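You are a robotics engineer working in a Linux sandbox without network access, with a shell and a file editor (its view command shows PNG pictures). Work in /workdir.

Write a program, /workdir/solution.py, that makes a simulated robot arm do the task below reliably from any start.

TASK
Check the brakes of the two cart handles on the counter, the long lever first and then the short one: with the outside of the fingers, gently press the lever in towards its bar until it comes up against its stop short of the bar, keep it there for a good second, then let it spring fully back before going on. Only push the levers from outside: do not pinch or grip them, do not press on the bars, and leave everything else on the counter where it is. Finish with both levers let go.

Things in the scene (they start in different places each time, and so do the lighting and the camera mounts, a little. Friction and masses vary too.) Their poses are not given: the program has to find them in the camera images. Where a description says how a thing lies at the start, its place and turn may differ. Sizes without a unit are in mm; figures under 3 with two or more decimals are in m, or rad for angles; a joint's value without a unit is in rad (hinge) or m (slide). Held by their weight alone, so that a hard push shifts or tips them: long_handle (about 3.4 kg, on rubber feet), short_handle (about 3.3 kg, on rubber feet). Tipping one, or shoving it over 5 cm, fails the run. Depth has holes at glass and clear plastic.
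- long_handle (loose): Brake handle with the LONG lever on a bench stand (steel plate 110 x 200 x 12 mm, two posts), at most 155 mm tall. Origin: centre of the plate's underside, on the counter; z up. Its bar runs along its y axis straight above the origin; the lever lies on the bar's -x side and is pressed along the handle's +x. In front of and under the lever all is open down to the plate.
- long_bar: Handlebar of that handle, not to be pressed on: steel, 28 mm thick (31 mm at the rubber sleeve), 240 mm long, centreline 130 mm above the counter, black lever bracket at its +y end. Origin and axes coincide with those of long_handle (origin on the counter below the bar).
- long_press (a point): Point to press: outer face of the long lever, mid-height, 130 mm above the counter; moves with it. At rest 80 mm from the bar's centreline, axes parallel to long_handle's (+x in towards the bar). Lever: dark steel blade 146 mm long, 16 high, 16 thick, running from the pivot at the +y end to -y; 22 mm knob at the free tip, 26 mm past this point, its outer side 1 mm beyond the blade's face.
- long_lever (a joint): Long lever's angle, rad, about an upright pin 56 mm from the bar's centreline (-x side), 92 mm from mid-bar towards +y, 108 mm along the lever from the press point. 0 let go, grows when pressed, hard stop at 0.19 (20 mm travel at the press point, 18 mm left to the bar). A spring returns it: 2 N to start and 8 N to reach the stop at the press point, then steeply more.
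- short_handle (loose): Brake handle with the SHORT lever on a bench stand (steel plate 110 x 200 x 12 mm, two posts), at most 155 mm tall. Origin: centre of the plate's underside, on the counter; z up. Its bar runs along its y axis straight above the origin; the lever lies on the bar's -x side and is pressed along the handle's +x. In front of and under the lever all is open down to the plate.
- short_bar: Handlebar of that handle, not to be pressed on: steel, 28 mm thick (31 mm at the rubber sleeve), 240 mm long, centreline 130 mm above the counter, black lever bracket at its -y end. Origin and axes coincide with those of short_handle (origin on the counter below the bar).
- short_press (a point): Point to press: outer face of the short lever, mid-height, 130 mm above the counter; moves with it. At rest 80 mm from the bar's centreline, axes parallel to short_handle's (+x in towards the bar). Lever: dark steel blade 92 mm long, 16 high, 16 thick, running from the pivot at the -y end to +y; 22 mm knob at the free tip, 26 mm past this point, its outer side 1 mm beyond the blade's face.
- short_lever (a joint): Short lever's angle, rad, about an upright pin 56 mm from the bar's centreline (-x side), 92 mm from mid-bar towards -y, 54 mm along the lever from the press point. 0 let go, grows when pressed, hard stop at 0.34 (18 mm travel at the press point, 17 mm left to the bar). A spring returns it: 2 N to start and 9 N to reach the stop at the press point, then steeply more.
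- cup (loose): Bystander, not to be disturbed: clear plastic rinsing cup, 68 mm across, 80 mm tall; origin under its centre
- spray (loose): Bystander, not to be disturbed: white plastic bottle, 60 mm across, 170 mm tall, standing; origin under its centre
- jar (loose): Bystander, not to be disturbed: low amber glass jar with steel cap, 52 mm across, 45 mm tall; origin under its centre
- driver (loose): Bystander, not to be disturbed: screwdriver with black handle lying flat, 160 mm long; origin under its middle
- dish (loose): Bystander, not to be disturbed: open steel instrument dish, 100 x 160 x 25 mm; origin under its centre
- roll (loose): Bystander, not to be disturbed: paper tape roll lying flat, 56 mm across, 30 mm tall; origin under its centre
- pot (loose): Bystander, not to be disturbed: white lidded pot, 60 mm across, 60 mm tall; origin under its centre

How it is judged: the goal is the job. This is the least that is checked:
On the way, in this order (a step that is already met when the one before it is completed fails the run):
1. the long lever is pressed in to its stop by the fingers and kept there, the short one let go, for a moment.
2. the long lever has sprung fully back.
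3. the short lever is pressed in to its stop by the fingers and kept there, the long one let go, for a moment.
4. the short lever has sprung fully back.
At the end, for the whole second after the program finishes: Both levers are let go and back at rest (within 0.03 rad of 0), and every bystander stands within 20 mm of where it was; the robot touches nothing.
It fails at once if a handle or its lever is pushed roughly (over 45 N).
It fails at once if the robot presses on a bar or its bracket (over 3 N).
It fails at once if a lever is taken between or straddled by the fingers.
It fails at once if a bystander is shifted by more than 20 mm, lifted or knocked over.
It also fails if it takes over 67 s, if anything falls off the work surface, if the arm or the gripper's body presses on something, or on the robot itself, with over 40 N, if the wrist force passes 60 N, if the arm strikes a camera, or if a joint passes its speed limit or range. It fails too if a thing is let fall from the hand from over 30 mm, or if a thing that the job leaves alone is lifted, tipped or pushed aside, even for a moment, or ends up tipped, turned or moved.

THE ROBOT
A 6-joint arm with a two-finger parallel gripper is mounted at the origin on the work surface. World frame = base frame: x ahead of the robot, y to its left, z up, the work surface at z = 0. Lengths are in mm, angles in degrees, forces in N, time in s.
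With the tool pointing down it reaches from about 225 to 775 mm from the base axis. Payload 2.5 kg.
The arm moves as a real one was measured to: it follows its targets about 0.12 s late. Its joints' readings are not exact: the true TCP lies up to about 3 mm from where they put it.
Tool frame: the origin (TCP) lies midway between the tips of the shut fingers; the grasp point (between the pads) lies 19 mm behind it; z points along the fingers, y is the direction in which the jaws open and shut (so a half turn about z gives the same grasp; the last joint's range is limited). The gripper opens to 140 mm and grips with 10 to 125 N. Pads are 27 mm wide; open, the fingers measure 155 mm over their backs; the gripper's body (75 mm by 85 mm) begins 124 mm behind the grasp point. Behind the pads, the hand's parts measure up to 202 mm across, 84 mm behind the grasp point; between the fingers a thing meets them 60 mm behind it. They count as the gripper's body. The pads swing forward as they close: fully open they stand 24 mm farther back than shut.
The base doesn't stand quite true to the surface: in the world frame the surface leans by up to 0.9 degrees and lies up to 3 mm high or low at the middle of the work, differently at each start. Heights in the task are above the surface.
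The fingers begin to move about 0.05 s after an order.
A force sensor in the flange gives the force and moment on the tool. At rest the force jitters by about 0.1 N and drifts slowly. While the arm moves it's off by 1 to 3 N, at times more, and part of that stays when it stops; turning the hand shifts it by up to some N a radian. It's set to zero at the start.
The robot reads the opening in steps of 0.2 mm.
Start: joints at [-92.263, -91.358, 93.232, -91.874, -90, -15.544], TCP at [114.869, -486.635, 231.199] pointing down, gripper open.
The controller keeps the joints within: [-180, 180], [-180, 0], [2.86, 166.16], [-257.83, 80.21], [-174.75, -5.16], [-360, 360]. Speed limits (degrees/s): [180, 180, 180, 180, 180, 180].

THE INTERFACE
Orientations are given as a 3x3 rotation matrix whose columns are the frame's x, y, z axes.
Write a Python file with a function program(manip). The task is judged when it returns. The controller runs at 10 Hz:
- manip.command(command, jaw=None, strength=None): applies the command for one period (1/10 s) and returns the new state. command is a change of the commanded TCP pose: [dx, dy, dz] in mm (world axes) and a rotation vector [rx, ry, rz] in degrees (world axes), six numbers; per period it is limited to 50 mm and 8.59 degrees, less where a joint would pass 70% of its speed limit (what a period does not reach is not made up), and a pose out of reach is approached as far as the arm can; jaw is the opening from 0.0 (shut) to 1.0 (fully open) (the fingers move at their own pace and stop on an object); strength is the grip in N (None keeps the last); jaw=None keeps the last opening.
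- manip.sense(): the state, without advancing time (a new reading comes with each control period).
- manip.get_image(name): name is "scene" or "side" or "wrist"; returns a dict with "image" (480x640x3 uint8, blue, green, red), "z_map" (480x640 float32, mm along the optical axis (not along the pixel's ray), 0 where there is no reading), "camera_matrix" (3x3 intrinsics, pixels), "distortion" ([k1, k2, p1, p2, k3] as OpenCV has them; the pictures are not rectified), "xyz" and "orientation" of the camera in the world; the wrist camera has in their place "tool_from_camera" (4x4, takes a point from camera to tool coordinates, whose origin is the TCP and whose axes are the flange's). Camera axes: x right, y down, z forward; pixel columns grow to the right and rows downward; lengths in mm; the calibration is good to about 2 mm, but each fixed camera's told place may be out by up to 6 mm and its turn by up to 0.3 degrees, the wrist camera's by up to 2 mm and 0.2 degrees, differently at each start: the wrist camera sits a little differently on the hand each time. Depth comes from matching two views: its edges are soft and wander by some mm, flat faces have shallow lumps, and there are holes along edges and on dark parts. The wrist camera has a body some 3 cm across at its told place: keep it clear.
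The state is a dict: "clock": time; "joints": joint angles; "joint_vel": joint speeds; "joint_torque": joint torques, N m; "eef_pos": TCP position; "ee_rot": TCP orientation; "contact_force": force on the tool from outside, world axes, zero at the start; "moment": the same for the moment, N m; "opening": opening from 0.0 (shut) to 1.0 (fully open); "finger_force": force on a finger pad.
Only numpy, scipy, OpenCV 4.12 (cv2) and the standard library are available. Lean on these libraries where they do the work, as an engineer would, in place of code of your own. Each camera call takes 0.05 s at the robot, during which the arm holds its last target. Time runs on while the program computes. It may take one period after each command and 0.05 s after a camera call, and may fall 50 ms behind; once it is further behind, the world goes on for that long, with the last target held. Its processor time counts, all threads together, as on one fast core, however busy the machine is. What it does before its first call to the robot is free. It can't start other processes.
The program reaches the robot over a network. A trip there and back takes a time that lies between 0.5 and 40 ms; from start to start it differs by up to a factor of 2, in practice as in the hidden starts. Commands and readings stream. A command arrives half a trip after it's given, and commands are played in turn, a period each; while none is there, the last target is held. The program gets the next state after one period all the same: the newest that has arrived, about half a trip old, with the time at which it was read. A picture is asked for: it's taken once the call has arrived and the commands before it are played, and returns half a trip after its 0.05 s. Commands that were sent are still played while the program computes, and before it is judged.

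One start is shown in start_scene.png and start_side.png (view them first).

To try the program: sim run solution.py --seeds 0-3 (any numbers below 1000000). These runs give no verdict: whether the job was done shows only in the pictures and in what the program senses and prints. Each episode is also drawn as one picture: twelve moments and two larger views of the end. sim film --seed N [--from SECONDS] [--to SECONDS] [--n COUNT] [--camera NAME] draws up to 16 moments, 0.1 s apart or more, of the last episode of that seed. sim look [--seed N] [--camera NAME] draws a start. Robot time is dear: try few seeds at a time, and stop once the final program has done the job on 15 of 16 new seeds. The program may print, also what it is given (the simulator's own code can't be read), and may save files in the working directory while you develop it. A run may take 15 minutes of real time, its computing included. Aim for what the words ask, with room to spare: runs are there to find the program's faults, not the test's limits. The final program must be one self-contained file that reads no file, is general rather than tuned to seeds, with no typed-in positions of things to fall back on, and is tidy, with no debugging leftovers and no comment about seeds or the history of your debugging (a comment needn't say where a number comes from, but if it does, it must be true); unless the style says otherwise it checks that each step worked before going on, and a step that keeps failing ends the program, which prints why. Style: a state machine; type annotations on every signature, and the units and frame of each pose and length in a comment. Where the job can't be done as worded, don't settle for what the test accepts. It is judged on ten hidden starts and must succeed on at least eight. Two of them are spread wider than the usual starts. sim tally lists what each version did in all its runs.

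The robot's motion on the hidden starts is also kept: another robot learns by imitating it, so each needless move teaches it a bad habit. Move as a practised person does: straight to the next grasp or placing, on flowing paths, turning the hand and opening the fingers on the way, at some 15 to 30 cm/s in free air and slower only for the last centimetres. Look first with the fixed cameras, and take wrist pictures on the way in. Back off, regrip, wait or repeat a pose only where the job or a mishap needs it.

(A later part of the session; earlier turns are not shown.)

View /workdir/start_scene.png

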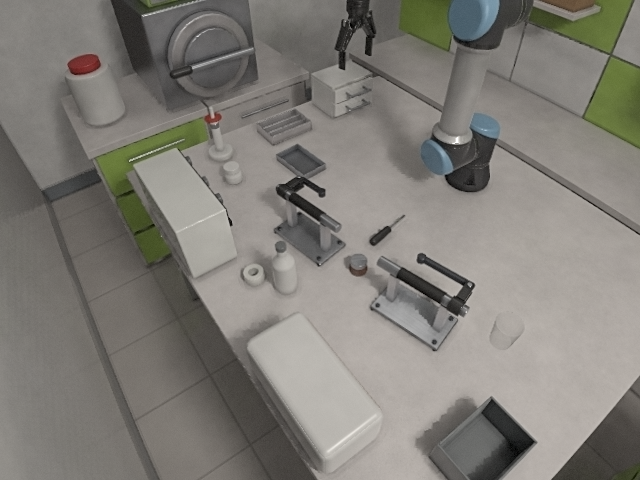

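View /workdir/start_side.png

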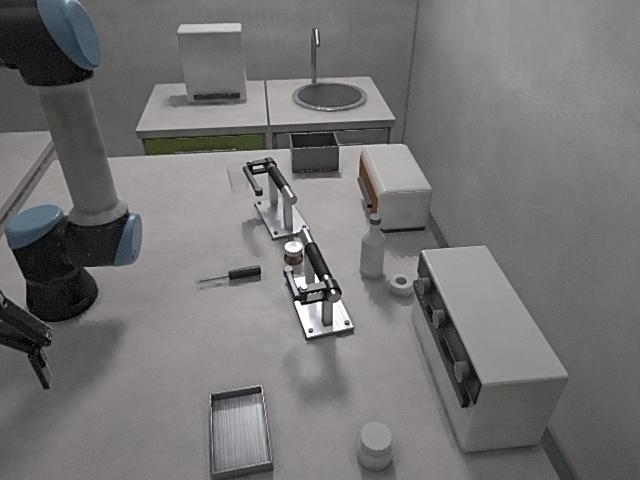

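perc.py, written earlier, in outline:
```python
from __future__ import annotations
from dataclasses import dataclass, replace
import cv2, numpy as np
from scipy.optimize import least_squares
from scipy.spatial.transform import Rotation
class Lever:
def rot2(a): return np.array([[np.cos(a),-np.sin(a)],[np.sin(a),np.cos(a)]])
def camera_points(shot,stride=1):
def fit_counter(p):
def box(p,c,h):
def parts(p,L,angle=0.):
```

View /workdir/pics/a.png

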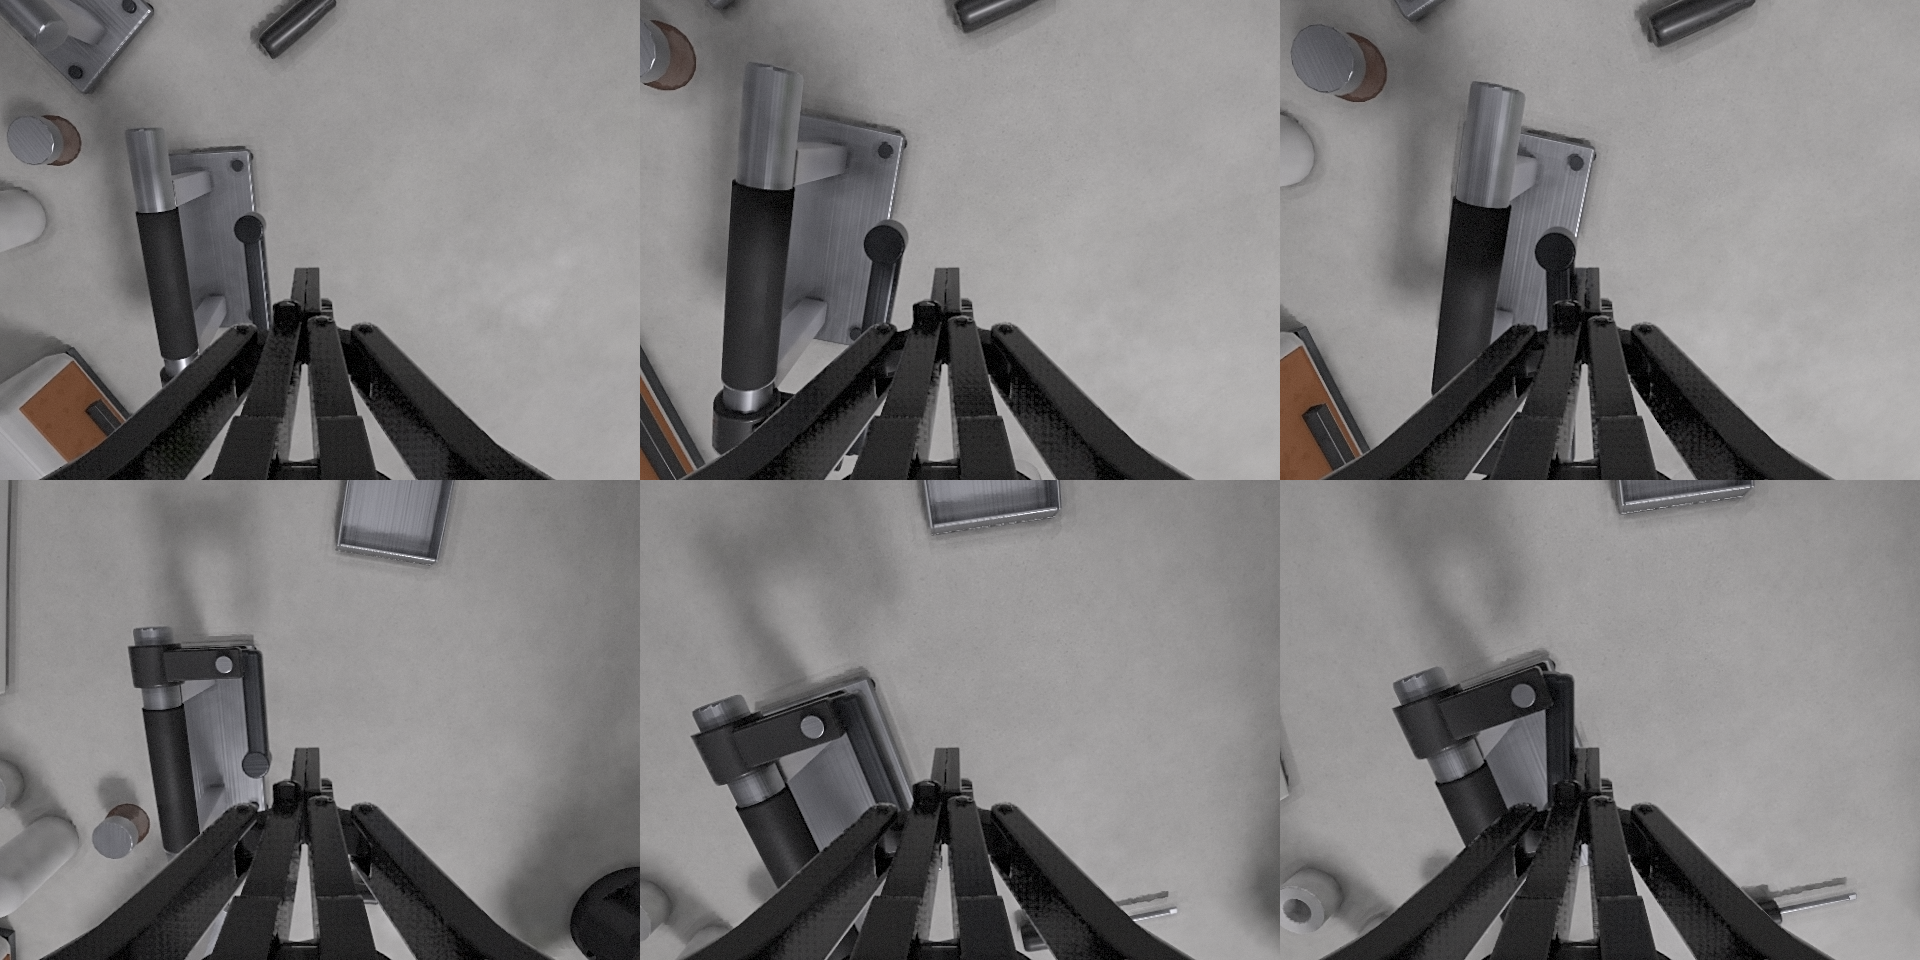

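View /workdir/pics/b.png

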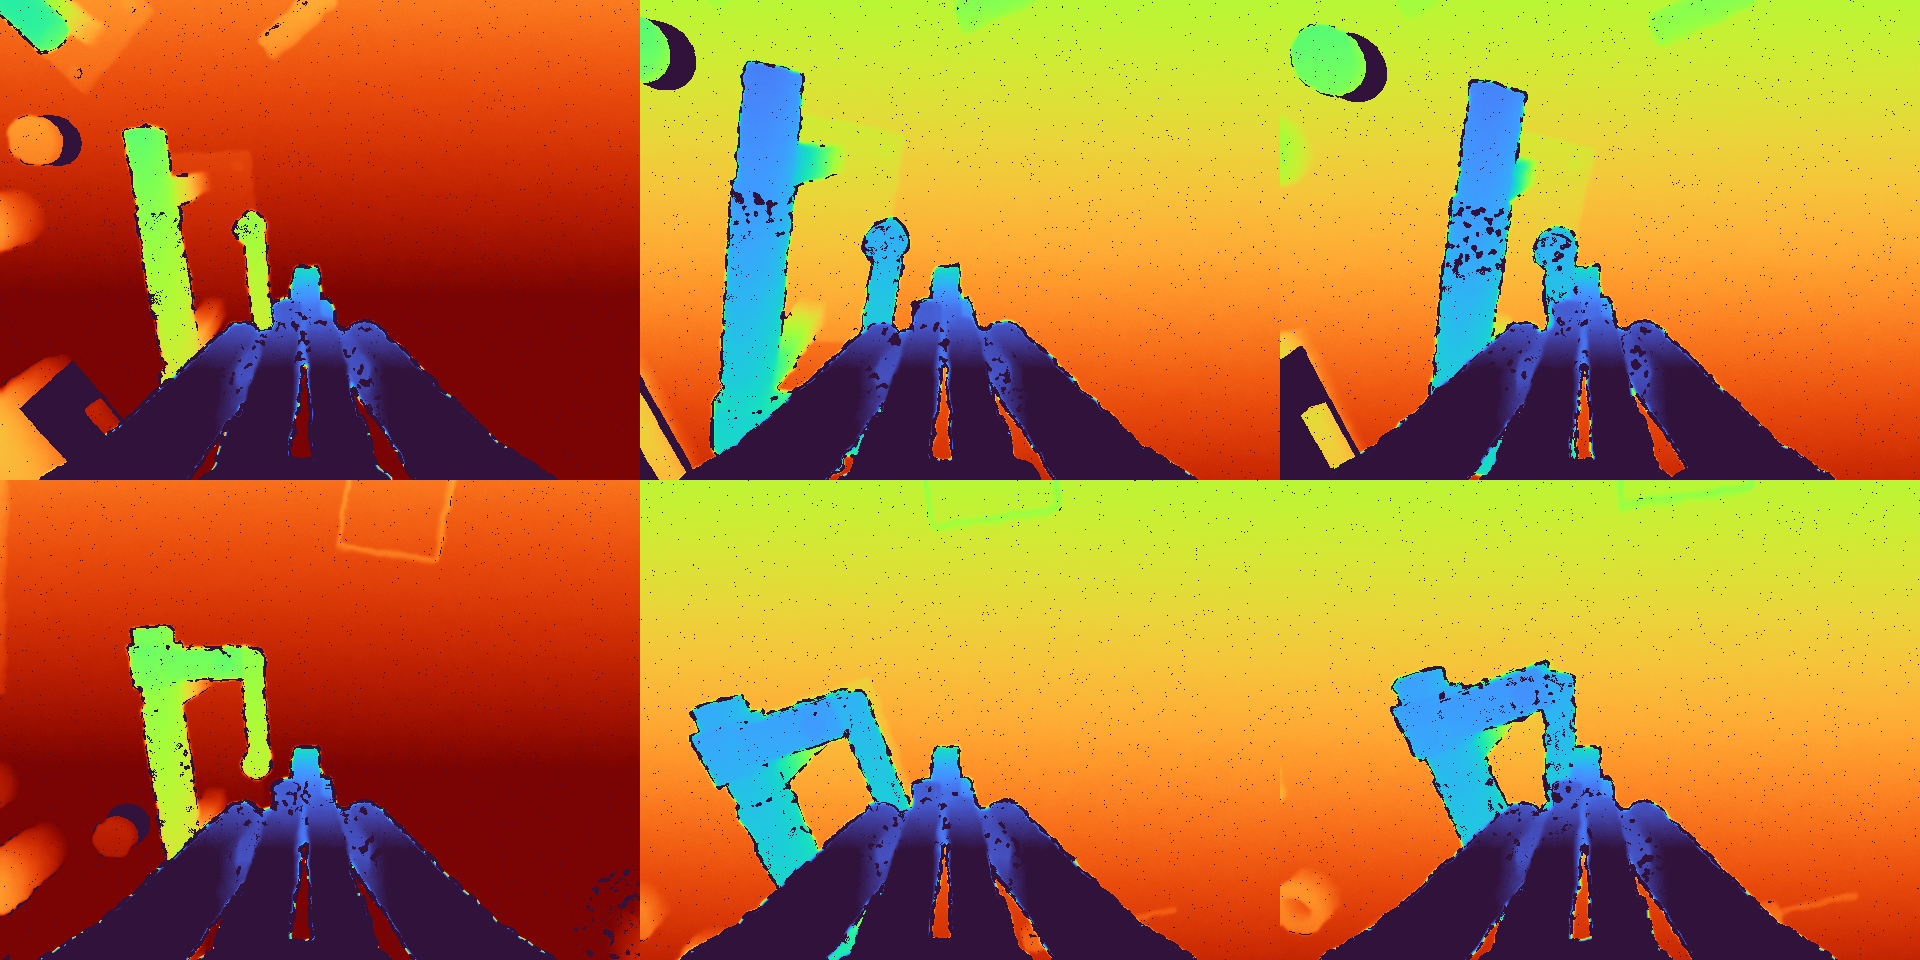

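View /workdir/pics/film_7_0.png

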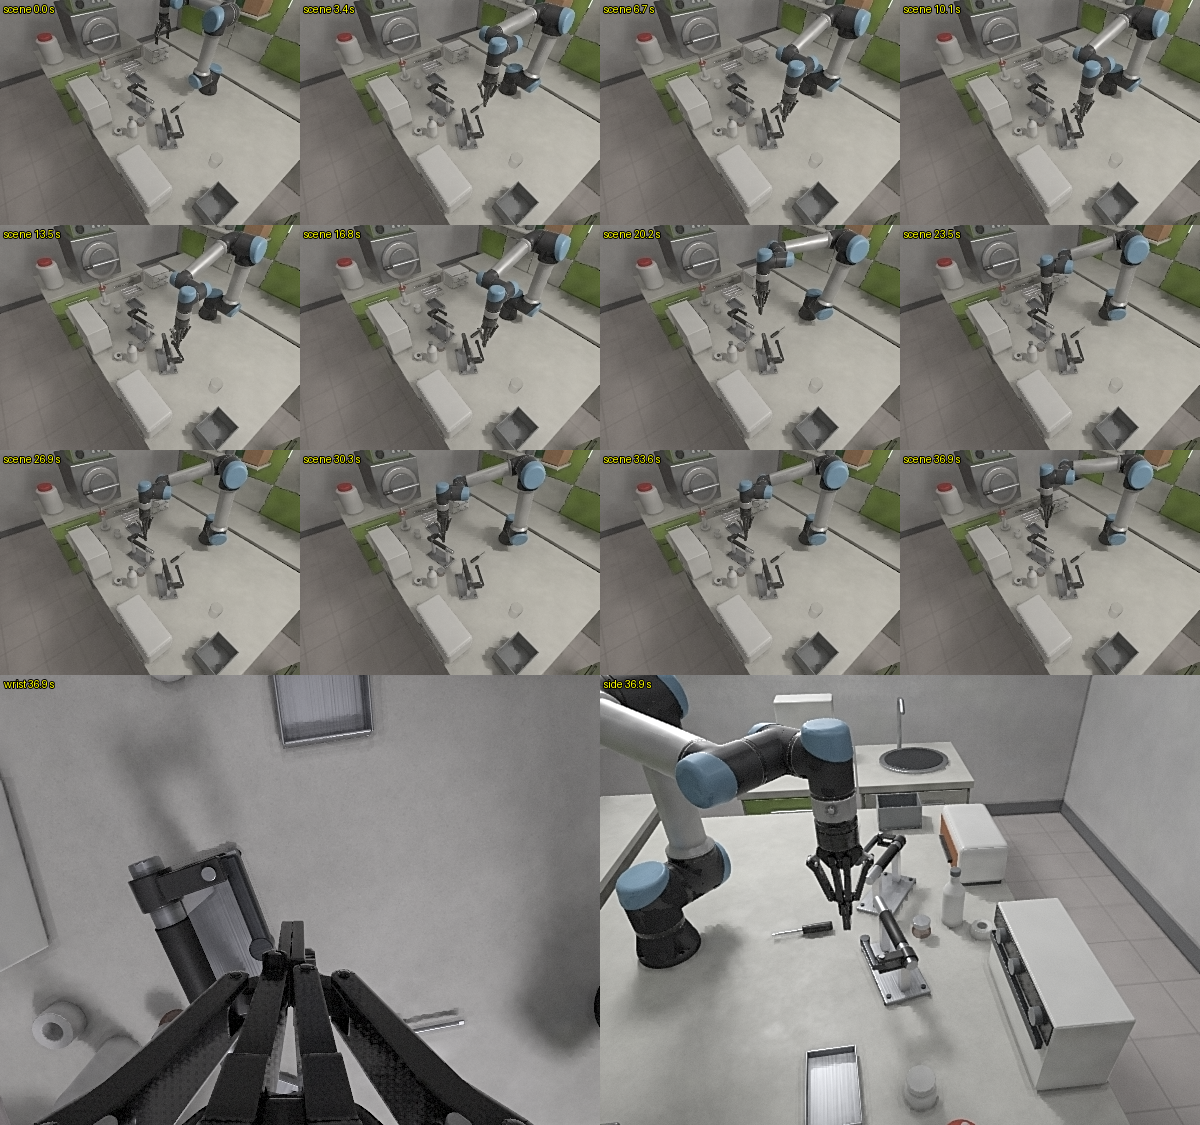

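```bash
cd /workdir; cat > t3.py <<'E'
from perc import *
import pickle
log,shots=pickle.load(open('data/exp1.pkl','rb'))
X={s[4]:s[3] for s in shots}
ims=[]
for t,c,s,x,n in shots:
    print(t,s['clock'])
    if t[-2:] not in('go','wn','up'):continue
    x=X[n];T=c['tool_from_camera']
    p=(camera_points(c)@T[:3,:3].T+T[:3,3])@s['ee_rot'].T+s['eef_pos']
    print(np.degrees(fit_counter(p)[:2]),fit_counter(p)@[*x[:2],1],x[2]-130)
    q=np.column_stack([(p[:,:2]-x[:2])@rot2(x[3]),p[:,2]-x[2]]);q=q[(q[:,2]>-15)&(q[:,2]<30)]
    im=np.zeros((900,640,3),np.uint8)
    cs=cv2.applyColorMap(np.clip((q[:,2]+15)*255/45,0,255).astype(np.uint8),cv2.COLORMAP_TURBO)[:,0]
    for a,cc in zip(q,cs):
        cv2.circle(im,(int(380+3*a[0]),int(450-3*a[1])),1,cc.tolist(),-1)
        if abs(a[1])>80 and abs(a[1])<104 or abs(a[1])<10: cv2.circle(im,(int(380+3*a[0]),int((80 if abs(a[1])>50 else 890)-3*a[2])),0,(255,255,255),-1)
    for v in(-80,-64,0):cv2.line(im,(380+3*v,0),(380+3*v,900),(150,150,150))
    for v in(-120,-92,-42,-12,92,120):cv2.line(im,(0,450-3*v),(640,450-3*v),(90,90,90))
    ims.append(im)
cv2.imwrite('pics/a.png',np.vstack([np.hstack(ims[:3]),np.hstack(ims[3:])]))
E
python3 t3.py
```

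View /workdir/pics/a.png

```text
longgo 4.3
[0.00478338 0.17669798] 4.379864800056278 4.159455259585144
longdown 6.15
[-0.01365262  0.22346387] 4.107682024852506 4.159455259585144
longhold 15.1167
longback 16.975
longup 18.3333
[-0.01939821  0.21748292] 4.277074852579138 4.159455259585144
shortgo 21.9
[-0.23330488  0.43683211] 1.2025596204864115 2.3648755854029275
shortdown 23.7417
[-0.20762137  0.41505292] 1.0433999505138312 2.3648755854029275
shorthold 32.4
shortback 34.2583
shortup 35.625
[-0.21547896  0.41427948] 1.2377737526057118 2.3648755854029275
```

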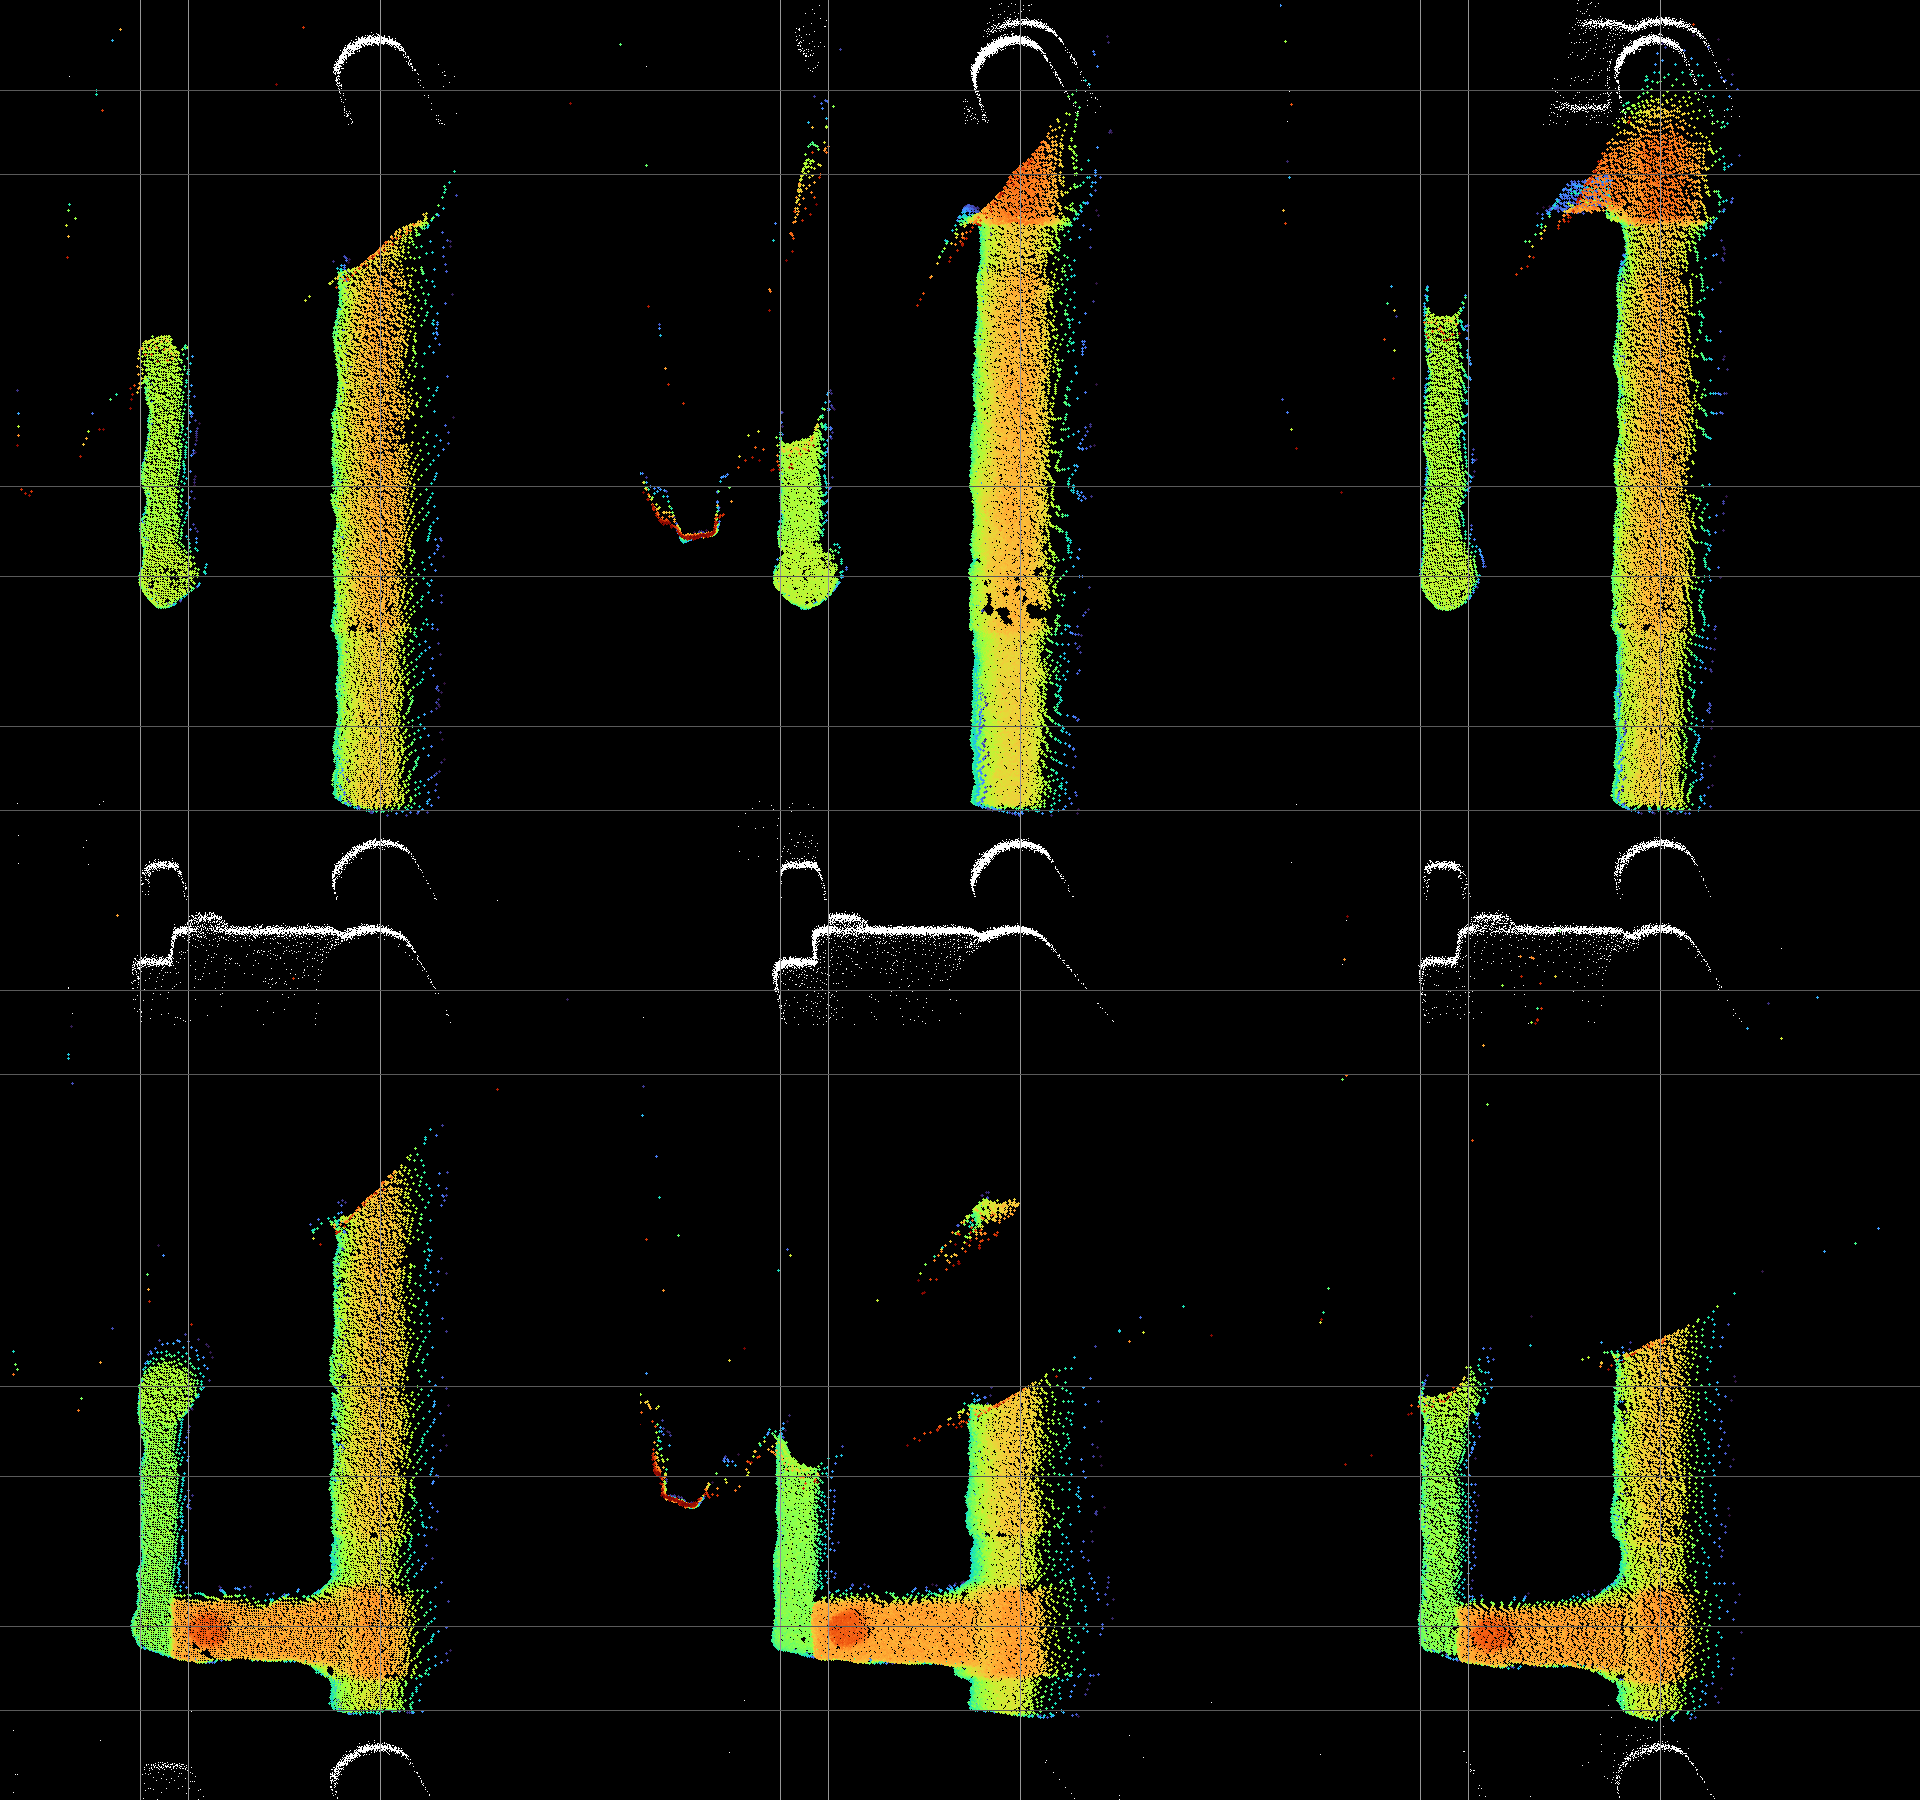

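```bash
cd /workdir; cat > t4.py <<'E'
from perc import *
import pickle
d=pickle.load(open('data/start_1047371.pkl','rb'))
F=[([573.5,155.6,131.4,-.5293],LONG,(0,0,255)),([565.7,-144.1,130.4,.2036],SHORT,(0,0,255)),([579.9,161.5,134.2,-.4564],LONG,(0,255,0)),([567.4,-142.7,132.4,.2603],SHORT,(0,255,0))]
out=[]
for n,(u,v) in(('scene',(240,140)),('side',(190,130))):
    c=d[n];im=cv2.resize(c['image'][v:v+200,u:u+200],None,fx=5,fy=5,interpolation=cv2.INTER_CUBIC)
    for x,L,col in F:
        pts=np.array([[0,-120],[0,120],[0,92],[-72,92],[-72,92-L.arm-26]])*[1,L.side]@rot2(x[3]).T+x[:2]
        P=(np.column_stack([pts,np.full(5,x[2])])-c['xyz'])@c['orientation']
        px=cv2.projectPoints(P,np.zeros(3),np.zeros(3),c['camera_matrix'],c['distortion'])[0][:,0]
        cv2.polylines(im,[((px-[u,v]+.5)*5).astype(np.int32)],False,col)
    out.append(im)
cv2.imwrite('pics/a.png',np.hstack(out))
E
python3 t4.py
```

View /workdir/pics/a.png

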